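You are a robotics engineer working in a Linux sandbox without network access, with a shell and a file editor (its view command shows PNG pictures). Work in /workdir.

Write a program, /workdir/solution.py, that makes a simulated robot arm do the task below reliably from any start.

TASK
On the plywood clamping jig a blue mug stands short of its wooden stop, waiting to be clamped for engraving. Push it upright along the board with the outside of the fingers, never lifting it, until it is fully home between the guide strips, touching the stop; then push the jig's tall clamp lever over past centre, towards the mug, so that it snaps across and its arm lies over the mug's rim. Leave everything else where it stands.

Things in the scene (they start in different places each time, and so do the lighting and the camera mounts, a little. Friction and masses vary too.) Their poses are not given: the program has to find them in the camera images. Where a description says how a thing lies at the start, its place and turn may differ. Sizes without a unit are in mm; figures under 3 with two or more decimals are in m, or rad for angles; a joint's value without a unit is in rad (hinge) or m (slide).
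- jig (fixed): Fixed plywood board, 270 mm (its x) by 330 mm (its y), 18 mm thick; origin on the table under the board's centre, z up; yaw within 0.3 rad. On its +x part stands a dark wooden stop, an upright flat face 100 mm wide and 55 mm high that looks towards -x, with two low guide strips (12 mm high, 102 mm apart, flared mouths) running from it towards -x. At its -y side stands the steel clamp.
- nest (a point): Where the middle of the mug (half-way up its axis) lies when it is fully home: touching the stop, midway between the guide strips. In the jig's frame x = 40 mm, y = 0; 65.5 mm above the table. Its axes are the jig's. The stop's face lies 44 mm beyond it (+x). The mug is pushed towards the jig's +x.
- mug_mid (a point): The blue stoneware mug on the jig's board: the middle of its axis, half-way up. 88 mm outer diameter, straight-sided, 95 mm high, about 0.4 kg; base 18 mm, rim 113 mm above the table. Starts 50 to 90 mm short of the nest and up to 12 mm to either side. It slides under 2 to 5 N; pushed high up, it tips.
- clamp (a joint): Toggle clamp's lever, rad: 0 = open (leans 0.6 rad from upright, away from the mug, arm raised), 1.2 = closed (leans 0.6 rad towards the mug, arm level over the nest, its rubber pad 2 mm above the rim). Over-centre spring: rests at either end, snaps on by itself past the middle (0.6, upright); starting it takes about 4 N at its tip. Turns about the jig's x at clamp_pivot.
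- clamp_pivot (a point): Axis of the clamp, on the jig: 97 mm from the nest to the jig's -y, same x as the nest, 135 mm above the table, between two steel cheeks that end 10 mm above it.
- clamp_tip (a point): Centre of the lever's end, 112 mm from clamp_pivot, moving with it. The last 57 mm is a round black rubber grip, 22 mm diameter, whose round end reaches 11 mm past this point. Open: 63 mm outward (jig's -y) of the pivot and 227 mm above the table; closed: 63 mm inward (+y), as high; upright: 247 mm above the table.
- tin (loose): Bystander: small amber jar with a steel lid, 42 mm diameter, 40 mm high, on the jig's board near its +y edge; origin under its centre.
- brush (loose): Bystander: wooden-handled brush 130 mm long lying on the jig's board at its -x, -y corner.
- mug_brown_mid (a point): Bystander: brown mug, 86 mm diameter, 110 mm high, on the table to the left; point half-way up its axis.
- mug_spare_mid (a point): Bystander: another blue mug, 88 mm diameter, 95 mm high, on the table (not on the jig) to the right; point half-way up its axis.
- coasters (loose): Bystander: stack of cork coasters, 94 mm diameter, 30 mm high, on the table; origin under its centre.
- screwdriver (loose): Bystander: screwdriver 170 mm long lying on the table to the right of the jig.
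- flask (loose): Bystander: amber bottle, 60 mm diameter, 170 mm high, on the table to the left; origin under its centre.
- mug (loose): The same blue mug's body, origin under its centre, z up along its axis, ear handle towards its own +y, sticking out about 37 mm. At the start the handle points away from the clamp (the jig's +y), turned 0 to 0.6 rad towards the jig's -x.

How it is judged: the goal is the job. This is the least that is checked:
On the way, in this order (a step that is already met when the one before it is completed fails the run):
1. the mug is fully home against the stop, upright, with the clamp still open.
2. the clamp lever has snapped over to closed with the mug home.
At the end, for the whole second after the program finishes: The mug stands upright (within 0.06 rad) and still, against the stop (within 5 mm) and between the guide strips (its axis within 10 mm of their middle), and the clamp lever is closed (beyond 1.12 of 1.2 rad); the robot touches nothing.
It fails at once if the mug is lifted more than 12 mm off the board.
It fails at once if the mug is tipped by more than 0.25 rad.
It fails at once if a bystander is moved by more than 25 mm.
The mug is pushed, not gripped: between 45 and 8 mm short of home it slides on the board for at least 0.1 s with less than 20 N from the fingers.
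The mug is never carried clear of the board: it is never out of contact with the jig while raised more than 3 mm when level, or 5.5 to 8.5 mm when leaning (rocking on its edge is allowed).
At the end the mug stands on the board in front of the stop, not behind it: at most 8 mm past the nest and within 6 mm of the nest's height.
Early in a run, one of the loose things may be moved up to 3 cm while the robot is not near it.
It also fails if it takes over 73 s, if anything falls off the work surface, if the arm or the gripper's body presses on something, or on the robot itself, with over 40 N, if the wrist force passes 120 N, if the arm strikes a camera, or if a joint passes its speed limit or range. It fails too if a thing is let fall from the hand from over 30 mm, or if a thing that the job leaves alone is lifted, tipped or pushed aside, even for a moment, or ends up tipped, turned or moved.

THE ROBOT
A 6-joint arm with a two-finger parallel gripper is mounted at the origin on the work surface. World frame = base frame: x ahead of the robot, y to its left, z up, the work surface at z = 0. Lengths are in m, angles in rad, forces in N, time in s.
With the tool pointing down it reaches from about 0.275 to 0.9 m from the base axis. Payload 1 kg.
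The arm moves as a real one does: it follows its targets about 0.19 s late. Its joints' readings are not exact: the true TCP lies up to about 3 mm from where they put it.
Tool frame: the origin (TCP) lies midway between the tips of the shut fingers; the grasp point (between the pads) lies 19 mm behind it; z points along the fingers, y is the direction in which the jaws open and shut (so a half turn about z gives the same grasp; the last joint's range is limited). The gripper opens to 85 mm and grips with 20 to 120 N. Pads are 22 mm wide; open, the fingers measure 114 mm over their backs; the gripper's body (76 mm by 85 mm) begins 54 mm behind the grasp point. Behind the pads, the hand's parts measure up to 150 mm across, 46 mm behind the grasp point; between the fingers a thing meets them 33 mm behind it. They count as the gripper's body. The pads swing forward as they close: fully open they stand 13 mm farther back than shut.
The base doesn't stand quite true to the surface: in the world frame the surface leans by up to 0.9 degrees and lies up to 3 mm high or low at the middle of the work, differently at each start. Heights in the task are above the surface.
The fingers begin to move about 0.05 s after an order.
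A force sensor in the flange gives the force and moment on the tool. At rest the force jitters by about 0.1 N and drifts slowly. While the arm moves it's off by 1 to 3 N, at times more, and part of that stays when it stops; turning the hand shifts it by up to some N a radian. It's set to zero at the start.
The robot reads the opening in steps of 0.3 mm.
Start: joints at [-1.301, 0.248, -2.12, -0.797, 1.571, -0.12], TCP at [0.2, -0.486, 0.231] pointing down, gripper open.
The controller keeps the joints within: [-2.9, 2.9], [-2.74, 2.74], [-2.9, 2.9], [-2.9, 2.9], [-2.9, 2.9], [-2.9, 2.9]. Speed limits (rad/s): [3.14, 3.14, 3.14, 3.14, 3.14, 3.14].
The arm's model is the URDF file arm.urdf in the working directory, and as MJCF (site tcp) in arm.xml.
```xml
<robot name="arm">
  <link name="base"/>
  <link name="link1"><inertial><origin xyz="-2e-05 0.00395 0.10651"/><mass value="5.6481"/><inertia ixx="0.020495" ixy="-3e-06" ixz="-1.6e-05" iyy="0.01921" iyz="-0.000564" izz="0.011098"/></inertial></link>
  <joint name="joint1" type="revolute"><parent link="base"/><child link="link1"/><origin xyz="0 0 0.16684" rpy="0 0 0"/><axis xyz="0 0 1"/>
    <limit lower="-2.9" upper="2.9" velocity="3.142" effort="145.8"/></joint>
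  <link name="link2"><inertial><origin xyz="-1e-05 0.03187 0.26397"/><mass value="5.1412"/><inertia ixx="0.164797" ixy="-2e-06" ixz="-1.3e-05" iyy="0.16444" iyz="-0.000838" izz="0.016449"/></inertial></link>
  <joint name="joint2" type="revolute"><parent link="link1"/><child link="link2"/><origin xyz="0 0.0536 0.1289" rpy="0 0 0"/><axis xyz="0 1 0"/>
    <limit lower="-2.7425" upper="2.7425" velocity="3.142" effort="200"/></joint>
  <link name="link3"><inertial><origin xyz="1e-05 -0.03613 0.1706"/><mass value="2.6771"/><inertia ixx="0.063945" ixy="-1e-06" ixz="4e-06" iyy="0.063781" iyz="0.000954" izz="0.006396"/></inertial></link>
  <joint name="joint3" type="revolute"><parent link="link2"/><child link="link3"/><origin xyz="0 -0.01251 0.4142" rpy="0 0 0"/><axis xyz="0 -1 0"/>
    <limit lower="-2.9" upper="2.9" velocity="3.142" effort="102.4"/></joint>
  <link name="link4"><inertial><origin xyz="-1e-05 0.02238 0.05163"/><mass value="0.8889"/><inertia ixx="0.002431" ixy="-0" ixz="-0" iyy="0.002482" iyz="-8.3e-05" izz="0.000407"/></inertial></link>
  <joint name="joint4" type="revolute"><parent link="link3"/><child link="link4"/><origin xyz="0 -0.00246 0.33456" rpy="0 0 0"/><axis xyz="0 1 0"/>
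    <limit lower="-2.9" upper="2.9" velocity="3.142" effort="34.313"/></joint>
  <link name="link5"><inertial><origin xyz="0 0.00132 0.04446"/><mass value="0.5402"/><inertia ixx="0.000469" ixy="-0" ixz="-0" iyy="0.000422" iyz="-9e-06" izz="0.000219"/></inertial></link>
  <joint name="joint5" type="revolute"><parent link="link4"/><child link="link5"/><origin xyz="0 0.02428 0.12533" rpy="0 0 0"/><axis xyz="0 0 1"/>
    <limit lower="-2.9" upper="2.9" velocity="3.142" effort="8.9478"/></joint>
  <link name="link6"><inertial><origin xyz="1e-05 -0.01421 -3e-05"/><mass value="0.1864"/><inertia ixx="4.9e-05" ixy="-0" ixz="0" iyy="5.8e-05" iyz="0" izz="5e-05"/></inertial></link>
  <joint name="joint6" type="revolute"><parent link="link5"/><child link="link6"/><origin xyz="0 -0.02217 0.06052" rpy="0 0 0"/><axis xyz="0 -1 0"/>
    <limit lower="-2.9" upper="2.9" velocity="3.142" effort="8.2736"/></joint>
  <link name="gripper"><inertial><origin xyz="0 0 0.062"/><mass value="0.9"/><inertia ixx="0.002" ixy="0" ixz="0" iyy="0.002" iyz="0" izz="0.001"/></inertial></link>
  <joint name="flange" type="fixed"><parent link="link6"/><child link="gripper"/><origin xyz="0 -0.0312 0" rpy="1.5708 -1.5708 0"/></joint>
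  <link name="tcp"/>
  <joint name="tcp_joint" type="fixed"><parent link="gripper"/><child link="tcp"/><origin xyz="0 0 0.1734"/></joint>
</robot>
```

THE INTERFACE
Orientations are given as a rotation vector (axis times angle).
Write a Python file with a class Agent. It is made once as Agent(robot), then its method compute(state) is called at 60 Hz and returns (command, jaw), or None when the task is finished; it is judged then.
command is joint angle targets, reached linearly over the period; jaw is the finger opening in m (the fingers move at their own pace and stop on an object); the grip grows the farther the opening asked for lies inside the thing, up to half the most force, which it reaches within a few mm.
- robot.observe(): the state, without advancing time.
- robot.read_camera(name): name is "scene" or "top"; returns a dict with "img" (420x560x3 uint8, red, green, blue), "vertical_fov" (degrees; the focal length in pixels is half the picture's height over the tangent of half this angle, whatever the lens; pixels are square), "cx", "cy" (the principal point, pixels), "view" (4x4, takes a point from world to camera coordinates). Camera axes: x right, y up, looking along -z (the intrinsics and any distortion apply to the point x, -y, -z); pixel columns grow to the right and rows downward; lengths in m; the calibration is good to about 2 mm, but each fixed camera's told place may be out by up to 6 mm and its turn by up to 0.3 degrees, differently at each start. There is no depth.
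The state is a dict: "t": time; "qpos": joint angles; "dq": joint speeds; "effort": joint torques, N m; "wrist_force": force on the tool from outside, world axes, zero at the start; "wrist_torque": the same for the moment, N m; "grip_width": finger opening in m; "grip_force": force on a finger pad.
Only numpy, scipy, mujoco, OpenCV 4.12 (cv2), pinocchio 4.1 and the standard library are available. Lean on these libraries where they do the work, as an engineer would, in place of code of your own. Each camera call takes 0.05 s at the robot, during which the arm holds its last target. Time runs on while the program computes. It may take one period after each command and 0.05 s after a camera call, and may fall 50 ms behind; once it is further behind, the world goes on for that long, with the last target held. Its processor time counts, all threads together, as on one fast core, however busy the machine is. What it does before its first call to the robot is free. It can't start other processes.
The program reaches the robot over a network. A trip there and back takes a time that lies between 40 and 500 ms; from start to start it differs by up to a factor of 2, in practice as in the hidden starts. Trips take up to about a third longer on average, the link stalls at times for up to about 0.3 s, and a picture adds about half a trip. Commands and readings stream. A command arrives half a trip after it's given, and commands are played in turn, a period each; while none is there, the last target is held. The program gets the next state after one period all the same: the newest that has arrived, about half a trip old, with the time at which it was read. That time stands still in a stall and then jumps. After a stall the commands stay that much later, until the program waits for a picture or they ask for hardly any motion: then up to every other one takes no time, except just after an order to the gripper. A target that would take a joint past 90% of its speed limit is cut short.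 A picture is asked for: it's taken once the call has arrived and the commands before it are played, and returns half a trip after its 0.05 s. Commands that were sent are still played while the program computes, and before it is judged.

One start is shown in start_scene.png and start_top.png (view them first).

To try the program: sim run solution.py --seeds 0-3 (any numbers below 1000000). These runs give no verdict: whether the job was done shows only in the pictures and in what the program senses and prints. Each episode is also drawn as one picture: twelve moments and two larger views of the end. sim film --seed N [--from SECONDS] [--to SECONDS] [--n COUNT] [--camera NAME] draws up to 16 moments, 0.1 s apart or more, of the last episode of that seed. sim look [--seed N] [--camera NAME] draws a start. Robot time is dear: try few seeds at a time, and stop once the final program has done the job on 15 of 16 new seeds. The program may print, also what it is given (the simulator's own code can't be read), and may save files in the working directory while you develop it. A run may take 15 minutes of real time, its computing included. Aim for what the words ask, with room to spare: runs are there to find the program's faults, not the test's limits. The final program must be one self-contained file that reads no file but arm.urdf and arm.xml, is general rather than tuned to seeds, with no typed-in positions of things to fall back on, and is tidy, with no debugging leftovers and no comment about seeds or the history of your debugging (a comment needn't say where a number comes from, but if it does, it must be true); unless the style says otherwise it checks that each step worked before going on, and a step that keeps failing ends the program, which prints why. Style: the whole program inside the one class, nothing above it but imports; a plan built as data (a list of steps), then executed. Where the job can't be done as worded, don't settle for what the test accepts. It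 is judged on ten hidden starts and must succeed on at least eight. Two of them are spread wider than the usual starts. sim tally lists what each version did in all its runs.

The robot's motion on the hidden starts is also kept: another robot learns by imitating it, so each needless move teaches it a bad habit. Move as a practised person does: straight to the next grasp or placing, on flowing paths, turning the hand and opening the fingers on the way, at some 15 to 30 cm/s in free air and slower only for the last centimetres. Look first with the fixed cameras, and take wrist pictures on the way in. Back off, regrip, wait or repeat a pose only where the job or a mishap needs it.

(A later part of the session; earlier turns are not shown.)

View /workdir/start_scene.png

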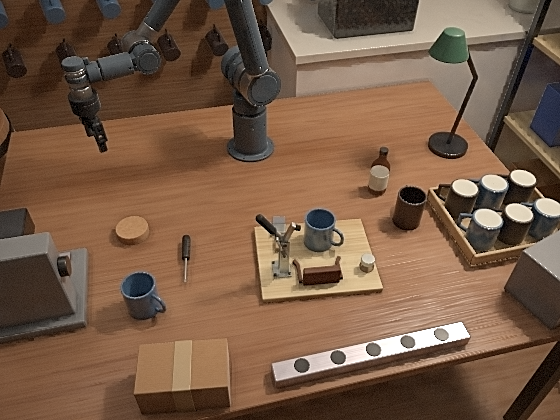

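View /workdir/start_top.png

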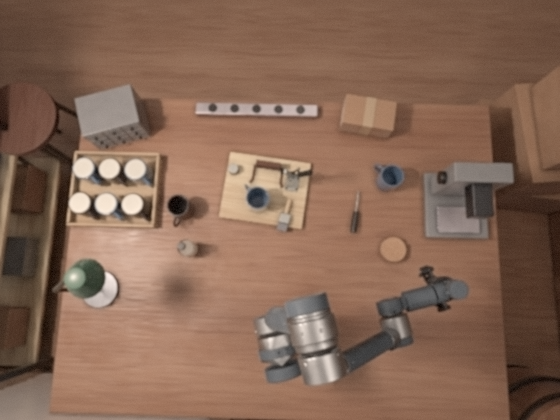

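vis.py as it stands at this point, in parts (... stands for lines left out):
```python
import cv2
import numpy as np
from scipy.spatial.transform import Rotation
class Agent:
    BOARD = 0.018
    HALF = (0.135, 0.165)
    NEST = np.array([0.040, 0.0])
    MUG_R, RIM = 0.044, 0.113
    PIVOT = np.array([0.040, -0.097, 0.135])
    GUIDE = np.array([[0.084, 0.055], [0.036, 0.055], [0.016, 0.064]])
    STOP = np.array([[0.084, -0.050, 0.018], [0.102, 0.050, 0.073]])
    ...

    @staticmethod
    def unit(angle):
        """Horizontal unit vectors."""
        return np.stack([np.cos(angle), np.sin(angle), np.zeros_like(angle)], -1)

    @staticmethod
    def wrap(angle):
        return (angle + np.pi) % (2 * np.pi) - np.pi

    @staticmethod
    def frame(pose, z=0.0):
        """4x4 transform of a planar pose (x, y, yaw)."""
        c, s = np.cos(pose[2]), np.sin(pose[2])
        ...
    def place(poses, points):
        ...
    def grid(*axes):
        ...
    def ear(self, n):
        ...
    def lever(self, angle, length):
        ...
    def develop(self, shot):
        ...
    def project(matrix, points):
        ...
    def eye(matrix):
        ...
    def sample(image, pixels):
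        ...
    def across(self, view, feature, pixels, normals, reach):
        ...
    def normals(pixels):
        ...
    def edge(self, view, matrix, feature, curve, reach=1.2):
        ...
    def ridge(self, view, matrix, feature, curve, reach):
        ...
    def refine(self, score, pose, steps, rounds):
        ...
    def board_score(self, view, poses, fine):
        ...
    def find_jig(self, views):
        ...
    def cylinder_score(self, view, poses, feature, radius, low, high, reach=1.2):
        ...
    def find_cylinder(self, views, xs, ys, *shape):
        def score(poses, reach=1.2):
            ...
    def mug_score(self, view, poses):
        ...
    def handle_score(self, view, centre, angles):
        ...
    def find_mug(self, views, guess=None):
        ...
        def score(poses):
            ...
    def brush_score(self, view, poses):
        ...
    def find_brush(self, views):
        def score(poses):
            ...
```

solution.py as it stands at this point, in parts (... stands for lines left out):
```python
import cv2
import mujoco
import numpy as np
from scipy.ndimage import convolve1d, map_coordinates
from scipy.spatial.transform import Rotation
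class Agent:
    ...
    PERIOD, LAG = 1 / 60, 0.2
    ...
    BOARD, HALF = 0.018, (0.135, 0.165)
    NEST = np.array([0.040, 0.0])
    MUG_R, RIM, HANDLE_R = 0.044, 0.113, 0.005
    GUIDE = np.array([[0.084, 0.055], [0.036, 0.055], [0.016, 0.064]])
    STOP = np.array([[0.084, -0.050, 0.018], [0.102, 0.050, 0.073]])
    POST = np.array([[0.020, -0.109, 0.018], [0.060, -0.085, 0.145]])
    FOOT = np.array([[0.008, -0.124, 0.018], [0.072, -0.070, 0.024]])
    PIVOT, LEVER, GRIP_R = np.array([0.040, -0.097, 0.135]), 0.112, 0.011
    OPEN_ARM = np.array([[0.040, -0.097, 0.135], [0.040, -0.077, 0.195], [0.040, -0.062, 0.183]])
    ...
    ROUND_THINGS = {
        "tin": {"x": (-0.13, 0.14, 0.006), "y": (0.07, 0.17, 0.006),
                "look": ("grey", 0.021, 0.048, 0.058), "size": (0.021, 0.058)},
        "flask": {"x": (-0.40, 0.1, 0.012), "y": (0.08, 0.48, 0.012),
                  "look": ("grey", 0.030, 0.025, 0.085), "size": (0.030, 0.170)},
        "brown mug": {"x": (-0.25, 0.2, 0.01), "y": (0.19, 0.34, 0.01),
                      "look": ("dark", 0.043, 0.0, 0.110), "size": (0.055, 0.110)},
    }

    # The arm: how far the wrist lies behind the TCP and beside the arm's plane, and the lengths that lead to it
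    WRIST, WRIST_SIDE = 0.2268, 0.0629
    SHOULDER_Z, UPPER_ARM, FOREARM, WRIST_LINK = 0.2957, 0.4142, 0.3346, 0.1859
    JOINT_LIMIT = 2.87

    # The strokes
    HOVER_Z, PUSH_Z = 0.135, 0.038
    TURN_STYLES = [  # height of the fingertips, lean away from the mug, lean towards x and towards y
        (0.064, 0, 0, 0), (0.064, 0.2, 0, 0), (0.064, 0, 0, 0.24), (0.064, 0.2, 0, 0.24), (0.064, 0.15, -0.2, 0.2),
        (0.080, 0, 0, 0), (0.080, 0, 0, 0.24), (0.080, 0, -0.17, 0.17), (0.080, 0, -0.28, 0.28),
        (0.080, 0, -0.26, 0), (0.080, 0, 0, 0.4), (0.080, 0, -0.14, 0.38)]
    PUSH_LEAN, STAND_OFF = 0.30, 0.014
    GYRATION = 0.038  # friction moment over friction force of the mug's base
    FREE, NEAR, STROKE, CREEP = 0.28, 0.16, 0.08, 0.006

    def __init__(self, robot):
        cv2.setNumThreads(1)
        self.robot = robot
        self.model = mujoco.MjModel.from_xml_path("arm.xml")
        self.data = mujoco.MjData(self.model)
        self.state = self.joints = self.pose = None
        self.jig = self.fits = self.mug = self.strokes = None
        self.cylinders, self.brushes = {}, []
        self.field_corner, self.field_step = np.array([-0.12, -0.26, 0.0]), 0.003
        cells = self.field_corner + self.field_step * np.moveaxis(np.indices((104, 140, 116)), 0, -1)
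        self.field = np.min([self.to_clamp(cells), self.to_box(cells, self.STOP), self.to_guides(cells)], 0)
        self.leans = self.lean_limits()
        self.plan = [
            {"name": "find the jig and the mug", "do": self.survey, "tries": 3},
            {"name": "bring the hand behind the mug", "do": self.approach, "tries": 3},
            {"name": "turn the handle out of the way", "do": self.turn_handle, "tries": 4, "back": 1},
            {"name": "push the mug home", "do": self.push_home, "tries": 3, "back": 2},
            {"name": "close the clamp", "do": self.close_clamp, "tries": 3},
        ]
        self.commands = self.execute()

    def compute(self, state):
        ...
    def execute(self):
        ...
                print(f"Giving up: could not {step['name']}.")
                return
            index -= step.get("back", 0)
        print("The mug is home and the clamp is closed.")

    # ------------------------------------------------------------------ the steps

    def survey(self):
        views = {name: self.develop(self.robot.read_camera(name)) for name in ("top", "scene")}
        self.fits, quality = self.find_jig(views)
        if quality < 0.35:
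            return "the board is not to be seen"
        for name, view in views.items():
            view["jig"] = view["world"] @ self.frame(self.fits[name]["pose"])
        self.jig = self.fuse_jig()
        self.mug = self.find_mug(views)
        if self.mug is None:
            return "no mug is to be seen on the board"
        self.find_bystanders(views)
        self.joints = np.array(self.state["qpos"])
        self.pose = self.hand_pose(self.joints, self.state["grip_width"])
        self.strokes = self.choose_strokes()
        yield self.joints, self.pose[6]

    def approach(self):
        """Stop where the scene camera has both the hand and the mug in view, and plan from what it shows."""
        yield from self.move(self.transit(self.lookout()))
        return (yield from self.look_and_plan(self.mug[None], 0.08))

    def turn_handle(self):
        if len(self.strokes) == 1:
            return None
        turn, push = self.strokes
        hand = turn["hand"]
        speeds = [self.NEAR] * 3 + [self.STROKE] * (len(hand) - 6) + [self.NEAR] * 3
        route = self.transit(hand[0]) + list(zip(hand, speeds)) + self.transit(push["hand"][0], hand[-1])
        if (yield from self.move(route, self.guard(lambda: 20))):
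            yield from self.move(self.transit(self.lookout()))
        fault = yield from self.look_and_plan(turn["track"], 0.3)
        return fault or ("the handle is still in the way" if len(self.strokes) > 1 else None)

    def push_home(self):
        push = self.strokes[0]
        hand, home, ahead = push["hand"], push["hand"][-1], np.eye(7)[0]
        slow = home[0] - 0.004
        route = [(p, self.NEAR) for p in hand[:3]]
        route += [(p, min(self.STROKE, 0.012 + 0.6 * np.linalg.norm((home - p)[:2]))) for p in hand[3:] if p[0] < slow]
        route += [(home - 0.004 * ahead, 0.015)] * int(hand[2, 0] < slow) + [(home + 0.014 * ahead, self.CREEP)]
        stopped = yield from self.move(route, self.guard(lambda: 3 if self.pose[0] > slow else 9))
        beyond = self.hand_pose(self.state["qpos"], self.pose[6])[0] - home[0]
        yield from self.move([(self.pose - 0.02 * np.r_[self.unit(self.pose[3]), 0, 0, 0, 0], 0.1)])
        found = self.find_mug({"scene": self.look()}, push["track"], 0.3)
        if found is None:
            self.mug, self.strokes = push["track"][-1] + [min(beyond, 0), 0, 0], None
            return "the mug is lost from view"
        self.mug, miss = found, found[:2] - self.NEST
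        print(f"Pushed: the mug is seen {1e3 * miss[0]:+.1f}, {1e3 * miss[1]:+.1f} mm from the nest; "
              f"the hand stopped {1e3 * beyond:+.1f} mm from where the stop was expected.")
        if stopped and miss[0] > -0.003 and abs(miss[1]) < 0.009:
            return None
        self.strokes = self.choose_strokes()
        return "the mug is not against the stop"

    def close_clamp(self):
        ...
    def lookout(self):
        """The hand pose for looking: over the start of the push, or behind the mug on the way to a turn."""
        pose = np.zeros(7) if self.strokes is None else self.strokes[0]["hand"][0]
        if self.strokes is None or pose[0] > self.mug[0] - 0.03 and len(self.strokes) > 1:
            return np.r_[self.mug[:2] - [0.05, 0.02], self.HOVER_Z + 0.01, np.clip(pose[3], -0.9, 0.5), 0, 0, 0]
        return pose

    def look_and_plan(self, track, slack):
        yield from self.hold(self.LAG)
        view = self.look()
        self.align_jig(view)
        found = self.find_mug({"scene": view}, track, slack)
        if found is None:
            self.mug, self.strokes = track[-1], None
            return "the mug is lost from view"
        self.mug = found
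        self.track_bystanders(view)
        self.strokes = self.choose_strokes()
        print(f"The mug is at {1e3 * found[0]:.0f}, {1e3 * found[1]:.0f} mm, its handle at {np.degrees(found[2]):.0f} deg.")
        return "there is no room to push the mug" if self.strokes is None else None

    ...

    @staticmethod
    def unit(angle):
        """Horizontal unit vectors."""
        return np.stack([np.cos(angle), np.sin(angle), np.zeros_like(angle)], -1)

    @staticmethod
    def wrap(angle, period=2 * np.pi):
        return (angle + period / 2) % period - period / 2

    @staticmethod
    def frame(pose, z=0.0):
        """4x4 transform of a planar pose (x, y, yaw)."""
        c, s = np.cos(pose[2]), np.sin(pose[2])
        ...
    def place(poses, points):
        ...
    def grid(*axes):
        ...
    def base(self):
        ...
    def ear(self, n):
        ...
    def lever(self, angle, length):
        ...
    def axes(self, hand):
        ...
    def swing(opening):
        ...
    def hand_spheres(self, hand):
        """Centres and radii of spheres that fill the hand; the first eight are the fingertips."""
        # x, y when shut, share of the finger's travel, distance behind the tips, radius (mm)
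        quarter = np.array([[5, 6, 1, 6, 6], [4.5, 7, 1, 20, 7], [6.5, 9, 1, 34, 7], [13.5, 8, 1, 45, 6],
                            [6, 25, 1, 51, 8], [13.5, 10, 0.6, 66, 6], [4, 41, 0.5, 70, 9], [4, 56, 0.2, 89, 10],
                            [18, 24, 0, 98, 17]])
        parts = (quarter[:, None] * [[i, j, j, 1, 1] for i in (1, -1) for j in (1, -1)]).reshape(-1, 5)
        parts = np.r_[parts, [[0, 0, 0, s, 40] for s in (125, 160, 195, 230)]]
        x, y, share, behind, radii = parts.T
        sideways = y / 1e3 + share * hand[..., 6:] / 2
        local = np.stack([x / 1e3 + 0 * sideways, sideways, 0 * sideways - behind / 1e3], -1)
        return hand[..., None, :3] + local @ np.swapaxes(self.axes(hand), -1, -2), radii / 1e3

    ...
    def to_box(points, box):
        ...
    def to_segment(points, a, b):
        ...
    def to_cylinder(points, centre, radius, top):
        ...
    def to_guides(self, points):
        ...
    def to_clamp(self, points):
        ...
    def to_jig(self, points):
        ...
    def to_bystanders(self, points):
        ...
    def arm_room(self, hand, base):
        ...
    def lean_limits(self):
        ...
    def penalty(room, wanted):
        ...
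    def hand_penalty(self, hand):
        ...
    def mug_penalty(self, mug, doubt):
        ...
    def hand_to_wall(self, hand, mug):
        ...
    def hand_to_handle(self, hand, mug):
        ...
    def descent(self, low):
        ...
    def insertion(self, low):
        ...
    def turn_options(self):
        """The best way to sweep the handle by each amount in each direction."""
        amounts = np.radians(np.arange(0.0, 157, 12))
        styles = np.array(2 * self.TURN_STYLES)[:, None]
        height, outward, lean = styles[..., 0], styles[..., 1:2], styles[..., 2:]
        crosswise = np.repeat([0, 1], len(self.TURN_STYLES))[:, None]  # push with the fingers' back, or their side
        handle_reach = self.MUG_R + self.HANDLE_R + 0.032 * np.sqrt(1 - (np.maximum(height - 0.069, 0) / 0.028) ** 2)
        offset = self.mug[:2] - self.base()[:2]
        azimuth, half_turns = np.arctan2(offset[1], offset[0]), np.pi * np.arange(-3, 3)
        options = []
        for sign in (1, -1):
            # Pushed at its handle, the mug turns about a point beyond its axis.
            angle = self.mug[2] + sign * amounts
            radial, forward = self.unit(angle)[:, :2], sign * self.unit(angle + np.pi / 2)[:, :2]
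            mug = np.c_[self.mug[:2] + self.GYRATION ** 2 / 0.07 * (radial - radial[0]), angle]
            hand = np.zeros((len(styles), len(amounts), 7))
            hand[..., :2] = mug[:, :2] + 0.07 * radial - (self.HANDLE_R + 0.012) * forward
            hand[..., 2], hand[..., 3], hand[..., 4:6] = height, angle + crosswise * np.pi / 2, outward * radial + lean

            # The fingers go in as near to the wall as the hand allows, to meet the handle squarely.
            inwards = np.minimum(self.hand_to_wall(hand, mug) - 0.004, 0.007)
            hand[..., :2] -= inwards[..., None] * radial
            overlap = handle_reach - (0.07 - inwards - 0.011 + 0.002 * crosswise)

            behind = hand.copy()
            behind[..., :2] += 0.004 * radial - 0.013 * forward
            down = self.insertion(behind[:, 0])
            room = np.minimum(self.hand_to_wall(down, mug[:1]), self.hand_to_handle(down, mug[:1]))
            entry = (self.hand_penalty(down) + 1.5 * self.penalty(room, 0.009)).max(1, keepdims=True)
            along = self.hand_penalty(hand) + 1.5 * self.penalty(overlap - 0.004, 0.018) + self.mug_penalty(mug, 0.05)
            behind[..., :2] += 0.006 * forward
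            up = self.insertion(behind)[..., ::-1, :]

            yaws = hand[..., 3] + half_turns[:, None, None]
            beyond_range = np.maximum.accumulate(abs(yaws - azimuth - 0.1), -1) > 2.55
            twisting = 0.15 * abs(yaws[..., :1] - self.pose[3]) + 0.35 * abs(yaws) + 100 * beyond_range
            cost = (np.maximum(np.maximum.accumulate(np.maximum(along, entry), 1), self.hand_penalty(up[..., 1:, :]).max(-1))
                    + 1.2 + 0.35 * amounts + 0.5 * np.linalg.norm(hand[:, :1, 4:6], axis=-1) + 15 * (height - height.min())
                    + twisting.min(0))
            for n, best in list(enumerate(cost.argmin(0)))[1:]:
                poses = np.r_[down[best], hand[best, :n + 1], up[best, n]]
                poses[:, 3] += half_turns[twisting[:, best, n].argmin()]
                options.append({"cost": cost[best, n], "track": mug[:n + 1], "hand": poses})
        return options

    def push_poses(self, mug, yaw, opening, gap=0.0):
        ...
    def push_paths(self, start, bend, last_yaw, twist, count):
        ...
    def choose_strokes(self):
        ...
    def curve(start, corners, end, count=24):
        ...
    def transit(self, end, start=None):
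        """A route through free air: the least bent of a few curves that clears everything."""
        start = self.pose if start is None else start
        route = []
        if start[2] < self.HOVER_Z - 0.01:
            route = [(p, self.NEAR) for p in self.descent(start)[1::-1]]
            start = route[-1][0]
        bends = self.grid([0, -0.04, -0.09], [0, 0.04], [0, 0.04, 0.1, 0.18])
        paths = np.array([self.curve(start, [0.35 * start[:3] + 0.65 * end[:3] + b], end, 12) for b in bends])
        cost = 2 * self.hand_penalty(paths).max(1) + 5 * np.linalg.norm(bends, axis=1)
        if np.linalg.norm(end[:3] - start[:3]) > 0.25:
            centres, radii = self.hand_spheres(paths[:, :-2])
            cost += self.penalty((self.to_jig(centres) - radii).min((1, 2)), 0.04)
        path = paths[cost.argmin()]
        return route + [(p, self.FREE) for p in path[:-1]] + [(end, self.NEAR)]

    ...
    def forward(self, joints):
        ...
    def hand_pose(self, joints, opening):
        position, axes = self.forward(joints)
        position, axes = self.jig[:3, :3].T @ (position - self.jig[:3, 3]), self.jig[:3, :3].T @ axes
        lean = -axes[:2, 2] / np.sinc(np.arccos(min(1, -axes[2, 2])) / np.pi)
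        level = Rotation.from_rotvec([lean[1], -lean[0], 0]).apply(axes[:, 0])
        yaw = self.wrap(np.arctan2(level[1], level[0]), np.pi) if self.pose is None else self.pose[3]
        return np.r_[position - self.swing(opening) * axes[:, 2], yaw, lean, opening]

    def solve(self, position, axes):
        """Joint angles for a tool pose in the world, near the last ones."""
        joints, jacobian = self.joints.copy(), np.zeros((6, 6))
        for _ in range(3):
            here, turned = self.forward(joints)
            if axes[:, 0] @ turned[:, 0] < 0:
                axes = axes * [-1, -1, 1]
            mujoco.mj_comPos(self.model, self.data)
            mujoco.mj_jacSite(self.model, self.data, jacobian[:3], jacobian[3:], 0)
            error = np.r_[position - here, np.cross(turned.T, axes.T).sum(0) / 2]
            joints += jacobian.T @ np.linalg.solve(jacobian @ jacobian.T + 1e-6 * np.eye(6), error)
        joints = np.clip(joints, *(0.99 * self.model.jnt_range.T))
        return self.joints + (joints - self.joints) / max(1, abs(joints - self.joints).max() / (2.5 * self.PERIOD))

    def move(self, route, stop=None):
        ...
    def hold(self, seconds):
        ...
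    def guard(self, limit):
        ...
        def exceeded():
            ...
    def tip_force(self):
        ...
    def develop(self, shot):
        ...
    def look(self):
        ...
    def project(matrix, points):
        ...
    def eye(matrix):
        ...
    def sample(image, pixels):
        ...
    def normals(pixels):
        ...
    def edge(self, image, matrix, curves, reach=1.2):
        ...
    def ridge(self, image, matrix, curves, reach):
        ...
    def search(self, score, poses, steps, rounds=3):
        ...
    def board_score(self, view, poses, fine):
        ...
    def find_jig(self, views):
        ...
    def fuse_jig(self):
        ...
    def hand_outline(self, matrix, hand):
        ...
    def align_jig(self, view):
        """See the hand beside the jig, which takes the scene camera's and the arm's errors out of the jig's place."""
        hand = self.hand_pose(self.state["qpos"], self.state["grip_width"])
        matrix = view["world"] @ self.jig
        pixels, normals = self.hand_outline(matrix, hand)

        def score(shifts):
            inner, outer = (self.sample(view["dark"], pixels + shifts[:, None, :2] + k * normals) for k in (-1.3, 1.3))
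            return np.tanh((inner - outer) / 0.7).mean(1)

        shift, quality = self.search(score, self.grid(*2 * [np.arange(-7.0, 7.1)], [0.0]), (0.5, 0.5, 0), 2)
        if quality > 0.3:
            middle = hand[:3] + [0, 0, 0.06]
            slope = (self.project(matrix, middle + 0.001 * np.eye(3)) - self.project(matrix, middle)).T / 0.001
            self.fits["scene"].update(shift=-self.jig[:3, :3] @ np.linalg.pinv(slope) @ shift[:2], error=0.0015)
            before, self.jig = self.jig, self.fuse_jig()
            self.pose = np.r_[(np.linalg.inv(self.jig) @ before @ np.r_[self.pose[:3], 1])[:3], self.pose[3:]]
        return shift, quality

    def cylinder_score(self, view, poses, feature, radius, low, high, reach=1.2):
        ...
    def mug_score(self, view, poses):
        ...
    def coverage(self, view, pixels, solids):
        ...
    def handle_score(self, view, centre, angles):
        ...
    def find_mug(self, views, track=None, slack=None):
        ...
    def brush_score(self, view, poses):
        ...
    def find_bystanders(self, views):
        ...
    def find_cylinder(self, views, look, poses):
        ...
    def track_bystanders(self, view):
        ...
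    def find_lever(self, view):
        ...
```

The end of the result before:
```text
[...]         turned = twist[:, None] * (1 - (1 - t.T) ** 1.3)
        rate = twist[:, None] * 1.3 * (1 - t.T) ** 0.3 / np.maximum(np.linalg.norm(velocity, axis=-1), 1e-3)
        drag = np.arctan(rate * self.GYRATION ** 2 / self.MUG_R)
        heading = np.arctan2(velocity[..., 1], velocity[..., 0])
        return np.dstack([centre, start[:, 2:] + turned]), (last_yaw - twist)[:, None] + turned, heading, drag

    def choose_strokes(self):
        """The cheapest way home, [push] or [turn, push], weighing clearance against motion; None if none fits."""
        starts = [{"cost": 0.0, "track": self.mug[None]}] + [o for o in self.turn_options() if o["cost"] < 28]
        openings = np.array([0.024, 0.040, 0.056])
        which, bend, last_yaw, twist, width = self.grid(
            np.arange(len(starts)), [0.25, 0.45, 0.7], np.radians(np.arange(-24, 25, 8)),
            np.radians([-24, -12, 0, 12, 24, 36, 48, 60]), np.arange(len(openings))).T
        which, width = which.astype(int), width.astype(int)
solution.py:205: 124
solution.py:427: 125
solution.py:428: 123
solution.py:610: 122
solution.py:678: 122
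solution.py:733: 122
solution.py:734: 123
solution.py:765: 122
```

```bash
cd /workdir; python - <<'E'
s=open('solution.py').read()
def rep(a,b,n=1):
    global s
    assert a in s,a
    s=s.replace(a,b)
def between(a,b,t):
    global s
    i=s.index(a);j=s.index(b,i);s=s[:i]+t+s[j:]
between("            cost = (np.maximum(np.maximum.acc","            for n, best in",'''            crowding = np.maximum(np.maximum.accumulate(np.maximum(along, entry), 1), self.hand_penalty(up).max(-1))
            awkwardness = 0.5 * np.linalg.norm(hand[:, :1, 4:6], axis=-1) + 15 * (height - height.min())
            cost = 1.2 + 0.35 * amounts + twisting.min(0) + crowding + awkwardness
''')
rep("; the first eight are the fingertips","")
rep('''    def wrap(angle, period=2 * np.pi):
        return (angle + period / 2) % period - period / 2''','''    def wrap(angle):
        return (angle + np.pi) % (2 * np.pi) - np.pi''')
rep("self.wrap(np.arctan2(level[1], level[0]), np.pi) if","np.arctan(level[1] / level[0]) if")
rep("miss[0] > -0.003 ","miss[0] > -0.0035 ")
rep("self.grid([0, -0.04, -0.09], [0, 0.04], [0, 0.04, 0.1, 0.18])","self.grid([0, 0.07, -0.04, -0.09], [0, 0.04], [0, 0.04, 0.1, 0.18])")
rep('''print(f"The mug is at {1e3 * found[0]:.0f}, {1e3 * found[1]:.0f} mm, its handle at {np.degrees(found[2]):.0f} deg.")''','''print(f"The mug is at {1e3 * found[0]:.0f}, {1e3 * found[1]:.0f} mm, "
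              f"its handle at {np.degrees(found[2]):.0f} degrees.")''')
rep("    FREE, NEAR, STROKE, CREEP = 0.28, 0.16, 0.08, 0.006","    FREE, NEAR, STROKE, CREEP = 0.28, 0.16, 0.08, 0.006  # speeds")
rep("        self.field_corner, self","        # Distance to the fixed parts of the jig, on a grid\n        self.field_corner, self")
rep("    def survey(self):\n",'    def survey(self):\n        """Find everything with both cameras, and make a first choice of strokes."""\n')
rep("    def turn_handle(self):\n",'    def turn_handle(self):\n        """Sweep the handle round if the strokes call for it, and look again from over the start of the push."""\n')
rep("    def push_home(self):\n",'    def push_home(self):\n        """Push until the stop is felt, slowing towards it; let go and see that the mug is there."""\n')
rep("        return shift, quality\n","")
rep("        if self.strokes is None or pose[0] > self.mug[0] - 0.03 and len(self.strokes) > 1:","        if self.strokes is None or (len(self.strokes) > 1 and pose[0] > self.mug[0] - 0.03):")
rep("    JOINT_LIMIT = 2.87","    JOINT_LIMIT = 2.87")
rep("np.clip(joints, *(0.99 * self.model.jnt_range.T))","np.clip(joints, *(0.99 * self.model.jnt_range.T))")
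open('solution.py','w').write(s)
E
sed -n '472,$p' solution.py; awk 'length>120{print FILENAME":"FNR": "length}' solution.py
```

```text
        which, bend, last_yaw, twist, width = self.grid(
            np.arange(len(starts)), [0.25, 0.45, 0.7], np.radians(np.arange(-24, 25, 8)),
            np.radians([-24, -12, 0, 12, 24, 36, 48, 60]), np.arange(len(openings))).T
        which, width = which.astype(int), width.astype(int)
        start, opening = np.array([s["track"][-1] for s in starts])[which], openings[width]
        doubt = np.where(which > 0, 0.2, 0.1)
        mug, yaw, heading, drag = self.push_paths(start, bend, last_yaw, twist, 7)

        # The force must pass between the two contacts, and friction must be able to turn the mug.
        cone = np.arcsin(opening / 2 / self.MUG_R) - abs(heading + drag - yaw).max(1)
        cost = (np.array([s["cost"] for s in starts])[which] + self.penalty(cone, 0.22)
                + self.penalty(0.55 - abs(drag).max(1), 0.3) + 0.5 * abs(twist) + 0.5 * abs(last_yaw)
                + np.array([0.25, 0, 0.25])[width] + 0.1 * (which == 0) * abs(yaw[:, 0] - self.pose[3]))

        # The handle must stay clear of the fingers, beside them or between them.
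        angles = np.radians(np.arange(0.0, 181, 4))
        for n, size in enumerate(openings):
            cradle = self.push_poses(np.array([[0.3, 0, 0]]), np.zeros(1), np.array([size]))
            room = self.hand_to_handle(cradle, np.c_[0 * angles + 0.3, 0 * angles, angles])
            mine = width == n
            relative = start[mine, 2] - yaw[mine, 0]
            cost[mine] += self.penalty(np.min([np.interp(abs(self.wrap(relative + k * 0.6 * doubt[mine])), angles, room)
                                               for k in (-1, 0, 1)], 0), 0.008)
        ears = self.place(mug[:, -1], self.ear(3)[1:2])[:, 0]
        cost[np.minimum(self.to_box(ears, self.STOP), self.to_box(ears, self.POST)) < self.HANDLE_R] = np.inf

        # The clearances only add to the cost: work them out cheapest first until nothing can do better.
        best, lowest = None, 32.0
        order = np.argsort(cost)
        for batch in np.split(order[:1200], range(60, 1200, 60)):
            if len(batch) == 0 or cost[batch[0]] >= lowest:
                break
            spread = doubt[batch, None] + 0.25 * abs(yaw[batch] - yaw[batch, :1])
            total = cost[batch] + self.mug_penalty(mug[batch], spread).max(1)
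            batch, total = batch[total < lowest], total[total < lowest]
            if len(batch) == 0:
                continue
            down = self.descent(self.push_poses(mug[batch, 0], yaw[batch, 0], opening[batch], self.STAND_OFF))
            hand = self.push_poses(mug[batch, 1::2], yaw[batch, 1::2], opening[batch, None] + 0 * yaw[batch, 1::2])
            total += (self.hand_penalty(np.hstack([down[:, ::2], hand])).max(1)
                      + self.penalty(np.linalg.norm(down[:, 2, 4:6], axis=-1) + 0.2, 0.42))
            if total.min() < lowest:
                best, lowest = batch[total.argmin()], total.min()
        if best is None:
            return None
        pick = slice(best, best + 1)
        mug, yaw, _, _ = (a[0] for a in self.push_paths(start[pick], bend[pick], last_yaw[pick], twist[pick], 24))
        down = self.descent(self.push_poses(mug[0], np.array(yaw[0]), opening[best], self.STAND_OFF))
        push = {"cost": lowest, "track": mug, "hand": np.r_[down, self.push_poses(mug, yaw, opening[best] + 0 * yaw)]}
        return [starts[which[best]], push] if which[best] else [push]

    @staticmethod
    def curve(start, corners, end, count=24):
        """Hand poses on a Bezier curve, turning and opening on the way."""
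        t = np.linspace(0, 1, count + 1)[1:, None]
        points = np.array([start[:3], *corners, end[:3]])[:, None] + 0 * t
        while len(points) > 1:
            points = (1 - t) * points[:-1] + t * points[1:]
        along = np.cumsum(np.linalg.norm(np.diff(points[0], axis=0, prepend=[start[:3]]), axis=1) + 1e-6)[:, None]
        return np.c_[points[0], start[3:] + along / along[-1] * (end[3:] - start[3:])]

    def transit(self, end, start=None):
        """A route through free air: the least bent of a few curves that clears everything."""
        start = self.pose if start is None else start
        route = []
        if start[2] < self.HOVER_Z - 0.01:
            route = [(p, self.NEAR) for p in self.descent(start)[1::-1]]
            start = route[-1][0]
        bends = self.grid([0, 0.07, -0.04, -0.09], [0, 0.04], [0, 0.04, 0.1, 0.18])
        paths = np.array([self.curve(start, [0.35 * start[:3] + 0.65 * end[:3] + b], end, 12) for b in bends])
        cost = 2 * self.hand_penalty(paths).max(1) + 5 * np.linalg.norm(bends, axis=1)
        if np.linalg.norm(end[:3] - start[:3]) > 0.25:
            centres, radii = self.hand_spheres(paths[:, :-2])
            cost += self.penalty((self.to_jig(centres) - radii).min((1, 2)), 0.04)
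        path = paths[cost.argmin()]
        return route + [(p, self.FREE) for p in path[:-1]] + [(end, self.NEAR)]

    # ------------------------------------------------------------------ motion

    def forward(self, joints):
        self.data.qpos[:] = joints
        mujoco.mj_kinematics(self.model, self.data)
        return self.data.site_xpos[0], self.data.site_xmat[0].reshape(3, 3)

    def hand_pose(self, joints, opening):
        position, axes = self.forward(joints)
        position, axes = self.jig[:3, :3].T @ (position - self.jig[:3, 3]), self.jig[:3, :3].T @ axes
        lean = -axes[:2, 2] / np.sinc(np.arccos(min(1, -axes[2, 2])) / np.pi)
        level = Rotation.from_rotvec([lean[1], -lean[0], 0]).apply(axes[:, 0])
        yaw = np.arctan(level[1] / level[0]) if self.pose is None else self.pose[3]
        return np.r_[position - self.swing(opening) * axes[:, 2], yaw, lean, opening]

    def solve(self, position, axes):
        """Joint angles for a tool pose in the world, near the last ones."""
        joints, jacobian = self.joints.copy(), np.zeros((6, 6))
        for _ in range(3):
            here, turned = self.forward(joints)
            if axes[:, 0] @ turned[:, 0] < 0:
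                axes = axes * [-1, -1, 1]
            mujoco.mj_comPos(self.model, self.data)
            mujoco.mj_jacSite(self.model, self.data, jacobian[:3], jacobian[3:], 0)
            error = np.r_[position - here, np.cross(turned.T, axes.T).sum(0) / 2]
            joints += jacobian.T @ np.linalg.solve(jacobian @ jacobian.T + 1e-6 * np.eye(6), error)
        joints = np.clip(joints, *(0.99 * self.model.jnt_range.T))
        return self.joints + (joints - self.joints) / max(1, abs(joints - self.joints).max() / (2.5 * self.PERIOD))

    def move(self, route, stop=None):
        """Flow through (pose, speed) waypoints. Returns whether the stop condition ended the motion."""
        poses = np.array([self.pose] + [pose for pose, _ in route])
        steps = np.diff(poses, axis=0)
        durations = np.max([np.linalg.norm(steps[:, :3], axis=1) / [speed for _, speed in route],
                            abs(steps[:, 3]) / 1.6, np.linalg.norm(steps[:, 4:6], axis=1) / 0.6], 0)
        times = np.r_[0, np.cumsum(durations + 1e-6)]
        window = np.hanning(21)
        ticks = np.arange(-9, times[-1] / self.PERIOD + 10) * self.PERIOD
        samples = np.column_stack([np.interp(ticks, times, column) for column in poses.T])
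        samples = convolve1d(samples, window / window.sum(), axis=0, mode="nearest")
        axes = self.axes(samples)
        tips = samples[:, :3] + self.swing(samples[:, 6:]) * axes[..., 2]
        for pose, tip, turned in zip(samples, tips, axes):
            if stop is not None and stop():
                return True
            self.pose = pose
            self.joints = self.solve(self.jig[:3, :3] @ tip + self.jig[:3, 3], self.jig[:3, :3] @ turned)
            yield self.joints, pose[6]
        return False

    def hold(self, seconds):
        for _ in range(round(seconds / self.PERIOD)):
            yield self.joints, self.pose[6]

    def guard(self, limit):
        """A stop condition: a quick rise in the force on the fingertips. The sensor's slow drift is left out."""
        history = []

        def exceeded():
            history.append(self.tip_force())
            return np.linalg.norm(history[-1] - np.median(history[-75:], 0)) > limit()

        return exceeded

    def tip_force(self):
        """The sideways force on the fingertips, from the wrist's moment, which is the steadier reading."""
        return np.cross(self.state["wrist_torque"], self.forward(self.state["qpos"])[1][:, 2]) / self.model.site_pos[0, 2]

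    # ------------------------------------------------------------------ vision

    def develop(self, shot):
        """Feature images of a picture, and its projection from world coordinates."""
        rgb = shot["img"].astype(np.float32)
        red, light, _ = cv2.split(np.log(cv2.GaussianBlur(rgb, (0, 0), 0.7) + 10))
        r, g, b = cv2.split(np.log(cv2.GaussianBlur(rgb, (0, 0), 1.0) + 10))
        f = rgb.shape[0] / 2 / np.tan(np.radians(shot["vertical_fov"]) / 2)
        lens = np.array([[f, 0, -shot["cx"]], [0, -f, -shot["cy"]], [0, 0, -1]])
        yellow = 5 * (g - 0.5 * r - 0.5 * b)
        return {"world": lens @ shot["view"][:3], "light": light, "dark": -light, "yellow": yellow,
                "plywood": 0.7 * (light + yellow), "grey": 2 * (b - r), "glaze": 1.5 * (b - r) - 0.6 * red}

    def look(self):
        view = self.develop(self.robot.read_camera("scene"))
        self.state = self.robot.observe()
        view["jig"] = view["world"] @ self.frame(self.fits["scene"]["pose"])
        return view

    @staticmethod
    def project(matrix, points):
        p = points @ matrix[:, :3].T + matrix[:, 3]
        return p[..., :2] / p[..., 2:]

    @staticmethod
    def eye(matrix):
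        return -np.linalg.solve(matrix[:, :3], matrix[:, 3])

    @staticmethod
    def sample(image, pixels):
        return cv2.remap(image, pixels.astype(np.float32), None, cv2.INTER_LINEAR, borderMode=cv2.BORDER_REPLICATE)

    @staticmethod
    def normals(pixels):
        """Unit normals of drawn curves: outward if they run anticlockwise on the screen."""
        t = np.gradient(pixels, axis=-2)
        return np.stack([-t[..., 1], t[..., 0]], -1) / (np.hypot(t[..., :1], t[..., 1:]) + 1e-9)

    def edge(self, image, matrix, curves, reach=1.2):
        """Evidence, per point, that a feature is stronger inside anticlockwise curves than outside."""
        pixels = self.project(matrix, curves)
        shift = reach * self.normals(pixels)
        return np.tanh((self.sample(image, pixels - shift) - self.sample(image, pixels + shift)) / 0.5)

    def ridge(self, image, matrix, curves, reach):
        """Evidence, per point, that a feature is stronger on curves than on both sides of them."""
        pixels = self.project(matrix, curves)
        shift = reach * self.normals(pixels)
        left, mid, right = (self.sample(image, pixels + k * shift) for k in (-1, 0, 1))
        return np.tanh((mid - (left + right) / 2 - 0.3 * abs(left - right)) / 0.4)

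    def search(self, score, poses, steps, rounds=3):
        """The best of some planar poses, refined on ever finer local grids, and its score."""
        values = score(poses)
        for n in range(rounds):
            poses = poses[values.argmax()] + self.grid(*[s / 2 ** n * np.arange(-2, 3) if s else [0.0] for s in steps])
            values = score(poses)
        return poses[values.argmax()], values.max()

    def board_score(self, view, poses, fine):
        """Roughly, the board's yellow outline. Finely, its top face, the guides, the stop and the lever."""
        hx, hy = self.HALF
        corners = np.array([[hx, -hy], [hx, hy], [-hx, hy], [-hx, -hy], [hx, -hy]])
        t = np.linspace(0.05, 0.95, 14 if fine else 5)[:, None]
        matrix, dark = view["world"], view["dark"]
        image, reach = (view["plywood"], 1.2) if fine else (view["yellow"], 4)
        total = sum(self.edge(image, matrix, self.place(poses, np.c_[a + t * (b - a), 0 * t + self.BOARD]), reach).mean(1)
                    for a, b in zip(corners, corners[1:])) / 4
        if not fine:
            return total
        strip = np.r_[np.linspace(*self.GUIDE[:2], 6)[2:-1], np.linspace(*self.GUIDE[1:], 5)[:-1]]
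        for sign in (1, -1):
            line = np.c_[strip * [1, sign], np.full(len(strip), self.BOARD + 0.007)]
            total += 0.1 * self.ridge(dark, matrix, self.place(poses, line), 3).mean(1)
        if self.eye(matrix)[0] > poses[:, 0].max():
            (x0, y0, z0), (x1, y1, z1) = self.STOP
            for a, b in (([x0, y1, z1], [x0, y0, z1]), ([x1, y0, z0], [x1, y1, z0])):
                total += 0.15 * self.edge(dark, matrix, self.place(poses, np.linspace(a, b, 8)[1:-1])).mean(1)
            grip = self.lever(np.zeros(5), np.linspace(0.065, self.LEVER, 5))
            total += 0.1 * self.ridge(dark, matrix, self.place(poses, grip), 5).mean(1)
        return total

    def find_jig(self, views):
        """Fit the jig in each camera, so that what stands on it is measured free of the camera's own error."""
        poses = self.grid(np.arange(0.34, 0.78, 0.016), np.arange(-0.28, 0.36, 0.016), np.arange(-0.48, 0.5, 0.08))
        pose, _ = self.search(lambda p: self.board_score(views["top"], p, False), poses, (0.006, 0.006, 0.03), 2)
        fits, quality = {}, 1.0
        for name, span in (("top", 0.009), ("scene", 0.027)):
            shifts = np.arange(-span, span + 1e-6, 0.003)
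            pose, score = self.search(lambda p: self.board_score(views[name], p, True),
                                      pose + self.grid(shifts, shifts, [-0.015, 0, 0.015]), (0.0015, 0.0015, 0.008))
            fits[name] = {"pose": pose, "eye": self.eye(views[name]["world"]), "shift": np.zeros(3), "error": 0.005}
            quality = min(quality, score)
        return fits, quality

    def fuse_jig(self):
        """The jig's transform: where the cameras' lines of sight to it meet, close to the table's nominal height."""
        weight, moment = np.diag([0, 0, 0.0025 ** -2]), np.zeros(3)
        for fit in self.fits.values():
            origin = np.r_[fit["pose"][:2], 0]
            ray = (origin - fit["eye"]) / np.linalg.norm(origin - fit["eye"])
            across = (np.eye(3) - np.outer(ray, ray)) / fit["error"] ** 2
            weight, moment = weight + across, moment + across @ (origin + fit["shift"])
        x, y, z = np.linalg.solve(weight, moment)
        return self.frame([x, y, np.mean([fit["pose"][2] for fit in self.fits.values()])], z)

    def hand_outline(self, matrix, hand):
        """Pixels on the outline of the fingers and the gripper's body, and the outward normals there."""
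        centres, radii = self.hand_spheres(hand)
        parts = np.arange(36).reshape(9, 4)
        limbs = [parts[np.ix_(rows, side)].ravel() for side in ([0, 2], [1, 3])
                 for rows in ([0, 1, 2], [2, 4], [4, 6, 7], [3, 5], [7, 8], [5, 8])]
        limbs.append(parts[8])
        tool = self.axes(hand)
        ball = Rotation.create_group("O").apply([0.23, 0.56, 0.8])
        solids = [(centres[limb, None] + radii[limb, None, None] * ball).reshape(-1, 3) for limb in limbs]
        ring = 0.0375 * self.unit(np.linspace(0, 2 * np.pi, 24))
        solids.append(hand[:3] + np.r_[ring - [0, 0, 0.125], ring - [0, 0, 0.170]] @ tool.T)
        zoom, corner = 4, self.project(matrix, centres).min(0) - 30
        mask = np.zeros((120 * 2 * zoom,) * 2, np.uint8)
        for solid in solids:
            cv2.fillConvexPoly(mask, cv2.convexHull(np.int32(np.round(zoom * (self.project(matrix, solid) - corner)))), 1)
        contour = max(cv2.findContours(mask, cv2.RETR_EXTERNAL, cv2.CHAIN_APPROX_NONE)[0], key=len)[::6, 0] / zoom + corner
        keep = contour[:, 1] > self.project(matrix, hand[:3] - 0.15 * tool[:, 2])[1]
        return contour[keep], self.normals(contour)[keep]

    def align_jig(self, view):
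        """See the hand beside the jig, which takes the scene camera's and the arm's errors out of the jig's place."""
        hand = self.hand_pose(self.state["qpos"], self.state["grip_width"])
        matrix = view["world"] @ self.jig
        pixels, normals = self.hand_outline(matrix, hand)

        def score(shifts):
            inner, outer = (self.sample(view["dark"], pixels + shifts[:, None, :2] + k * normals) for k in (-1.3, 1.3))
            return np.tanh((inner - outer) / 0.7).mean(1)

        shift, quality = self.search(score, self.grid(*2 * [np.arange(-7.0, 7.1)], [0.0]), (0.5, 0.5, 0), 2)
        if quality > 0.3:
            middle = hand[:3] + [0, 0, 0.06]
            slope = (self.project(matrix, middle + 0.001 * np.eye(3)) - self.project(matrix, middle)).T / 0.001
            self.fits["scene"].update(shift=-self.jig[:3, :3] @ np.linalg.pinv(slope) @ shift[:2], error=0.0015)
            before, self.jig = self.jig, self.fuse_jig()
            self.pose = np.r_[(np.linalg.inv(self.jig) @ before @ np.r_[self.pose[:3], 1])[:3], self.pose[3:]]

    def cylinder_score(self, view, poses, feature, radius, low, high, reach=1.2):
        """Evidence for the outline of an upright cylinder at each pose in the jig's frame."""
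        eye = self.eye(view["jig"]) - np.r_[poses[:, :2].mean(0), 0]
        facing = np.arctan2(eye[1], eye[0])
        half, up = np.linspace(-1.45, 1.45, 10), np.array([0, 0, 1.0])
        rise = np.linspace(low, high, 7)[1:-1, None] * up
        curves = [radius * self.unit(facing + half) + low * up, radius * self.unit(facing + np.pi + half) + high * up]
        if np.hypot(*eye[:2]) > 0.5 * eye[2]:
            curves += [radius * self.unit(facing + np.pi / 2) + rise, radius * self.unit(facing - np.pi / 2) + rise[::-1]]
        return np.hstack([self.edge(view[feature], view["jig"], self.place(poses, c), reach) for c in curves]).mean(1)

    def mug_score(self, view, poses):
        """The mug's outline against the wood, its bright rim and the dark mouth inside that."""
        ring = self.unit(np.linspace(0, 2 * np.pi, 24))
        mouth, rim = (self.place(poses, (self.MUG_R - d) * ring + [0, 0, self.RIM + 0.002])
                      for d in (0.005, 0.002))
        return (0.6 * self.cylinder_score(view, poses, "glaze", self.MUG_R, self.BOARD, self.RIM)
                + 0.5 * self.edge(view["dark"], view["jig"], mouth, 1.0).mean(1)
                + 0.5 * self.ridge(view["light"], view["jig"], rim, 1.6).mean(1))

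    def coverage(self, view, pixels, solids):
        """How far each pixel lies on the picture of convex solids, given by their corners."""
        mask = np.zeros_like(view["light"])
        for corners in solids:
            cv2.fillConvexPoly(mask, cv2.convexHull(np.int32(16 * self.project(view["jig"], corners))), 1.0, shift=4)
        return np.minimum(1, 2 * self.sample(cv2.blur(mask, (3, 3)), pixels))

    def handle_score(self, view, centre, angles):
        """Evidence for the handle at each angle: glaze against wood, or relief in front of the mug's wall.

        It is zero where the handle would be hidden, and negative where it should be seen but is not.
        """
        matrix = view["jig"]
        curves = self.place(np.c_[np.tile(centre, (len(angles), 1)), angles], self.ear(15))
        ring = np.r_[centre, 0] + self.MUG_R * self.unit(np.linspace(0, 2 * np.pi, 32))
        pixels = self.project(matrix, curves)
        covered = self.coverage(view, pixels, [np.r_[ring + [0, 0, self.BOARD], ring + [0, 0, self.RIM]]])
        eye = self.eye(matrix) - np.r_[centre, 0]
        if np.hypot(*eye[:2]) < 0.5 * eye[2]:
            side = self.project(matrix, curves + 0.013 * self.unit(angles + np.pi / 2)[:, None]) - pixels
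            left, mid, right = (self.sample(view["glaze"], pixels + k * side) for k in (-1, 0, 1))
            return (np.tanh((mid - (left + right) / 2) / 0.4) * (1 - covered)).mean(1)
        in_front = (self.unit(angles) @ eye > 0)[:, None]
        relief = np.maximum(*[self.ridge(view[feature], matrix, curves, 2.0) for feature in ("light", "dark")])
        cube = self.grid(*3 * [[-0.008, 0.008]])
        rods = [self.OPEN_ARM[:2], self.OPEN_ARM[1:], self.lever(np.zeros(2), [0, self.LEVER])]
        solids = [self.grid(*self.POST.T), self.grid(*self.STOP.T)] + [np.r_[a + cube, b + cube] for a, b in rods]
        evidence = ((self.ridge(view["glaze"], matrix, curves, 2.8) - 0.25) * (1 - covered)
                    + 0.7 * (np.maximum(relief, 0) - 0.12) * covered * in_front)
        return (evidence * (1 - self.coverage(view, pixels, solids))).mean(1)

    def find_mug(self, views, track=None, slack=None):
        """The mug's pose, or None. It is expected somewhere on the track, its handle within the slack."""
        low, high = ([-0.12, -0.08], [0.05, 0.14]) if track is None else (track.min(0) - 0.04, track.max(0) + 0.042)
        poses = self.grid(np.arange(low[0], high[0], 0.004), np.arange(low[1], high[1], 0.004), [0.0])
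        rough = poses[sum(self.mug_score(view, poses) for view in views.values()).argmax()]
        angles = np.radians(np.arange(-180.0, 180, 2))
        evidence, centres = 0, {}
        for name, view in views.items():
            centres[name] = self.search(lambda p: self.mug_score(view, p), rough[None], (0.002, 0.002, 0))
            evidence = evidence + self.handle_score(view, centres[name][0][:2], angles)
        centre, quality = centres["scene"]
        if quality < 0.35:
            return None
        if track is not None:
            off_track = np.linalg.norm(track[:, :2] - centre[:2], axis=1)
            if off_track.min() > 0.012:
                slack = max(slack, 0.5)
            likely = np.exp(-0.5 * ((off_track - off_track.min()) / 0.006) ** 2
                            - 0.5 * (self.wrap(angles[:, None] - track[:, 2]) / slack) ** 2)
            evidence = evidence + 0.22 * likely.max(1)
        return np.r_[centre[:2], angles[evidence.argmax()]]

    def brush_score(self, view, poses):
        """The brush's grey head, the origin in its middle, and its wooden handle along +x."""
        t = np.linspace(-0.8, 0.8, 6)
        z = 0 * t + self.BOARD + 0.010
        head = [np.c_[0.033 * t, 0 * t - 0.018, z], np.c_[0 * t + 0.033, 0.018 * t, z],
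                np.c_[-0.033 * t, 0 * t + 0.018, z], np.c_[0 * t - 0.033, -0.018 * t, z]]
        handle = self.place(poses, np.c_[0.068 + 0.028 * t, 0 * t, z])
        return (sum(self.edge(view["grey"], view["jig"], self.place(poses, c), 2).mean(1) for c in head) / 4
                - 0.5 * self.ridge(view["yellow"], view["jig"], handle, 4).mean(1))

    def find_bystanders(self, views):
        """The loose things on and beside the board that the hand or the mug could reach."""
        for name, thing in self.ROUND_THINGS.items():
            poses = self.grid(np.arange(*thing["x"]), np.arange(*thing["y"]), [0.0])
            if name != "tin":
                poses = poses[(abs(poses[:, :2]) - self.HALF).max(1) > 0.02]
            pose, quality = self.find_cylinder(list(views.values()), thing["look"], poses)
            if quality > 0.25:
                self.cylinders[name] = (pose[:2], *thing["size"])
        poses = self.grid(np.arange(-0.17, -0.06, 0.008), np.arange(-0.15, -0.03, 0.008), np.arange(-0.6, 0.61, 0.15))
        pose, quality = self.search(lambda p: self.brush_score(views["top"], p), poses, (0.004, 0.004, 0.07), 2)
        self.brushes = [pose] if quality > 0.3 else []

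    def find_cylinder(self, views, look, poses):
        poses = poses[np.linalg.norm(poses[:, :2] - self.mug[:2], axis=1) > self.MUG_R + look[1] - 0.01]
        return self.search(lambda p: np.min([self.cylinder_score(v, p, *look, 1.8) for v in views], 0),
                           poses, (0.003, 0.003, 0), 2)

    def track_bystanders(self, view):
        """Follow a bystander that has clearly been moved since it was found."""
        shifts = self.grid(*2 * [np.arange(-0.035, 0.036, 0.005)], [0.0])
        still = np.linalg.norm(shifts, axis=1) < 0.008
        for name, (centre, *size) in self.cylinders.items():
            look, poses = self.ROUND_THINGS[name]["look"], np.r_[centre, 0] + shifts
            pose, quality = self.find_cylinder([view], look, poses)
            if quality > max(0.3, 0.1 + self.cylinder_score(view, poses[still], *look, 1.8).max()):
                self.cylinders[name] = (pose[:2], *size)
        if self.brushes:
            # The clamp can hide the brush from this camera, so its first place is avoided too.
            scores = self.brush_score(view, self.brushes[0] + shifts)
            if scores.max() > max(0.55, 0.15 + scores[still].max()):
                self.brushes[1:] = [self.brushes[0] + shifts[scores.argmax()]]

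    def find_lever(self, view):
        angles = np.linspace(0, 1.3, 40)
        grips = self.lever(angles[:, None] + np.zeros(7), np.linspace(0.06, self.LEVER, 7))
        return angles[self.ridge(view["dark"], view["jig"], grips, 5).mean(1).argmax()]
solution.py:615: 122
solution.py:683: 122
solution.py:738: 122
solution.py:739: 123
solution.py:769: 122
```

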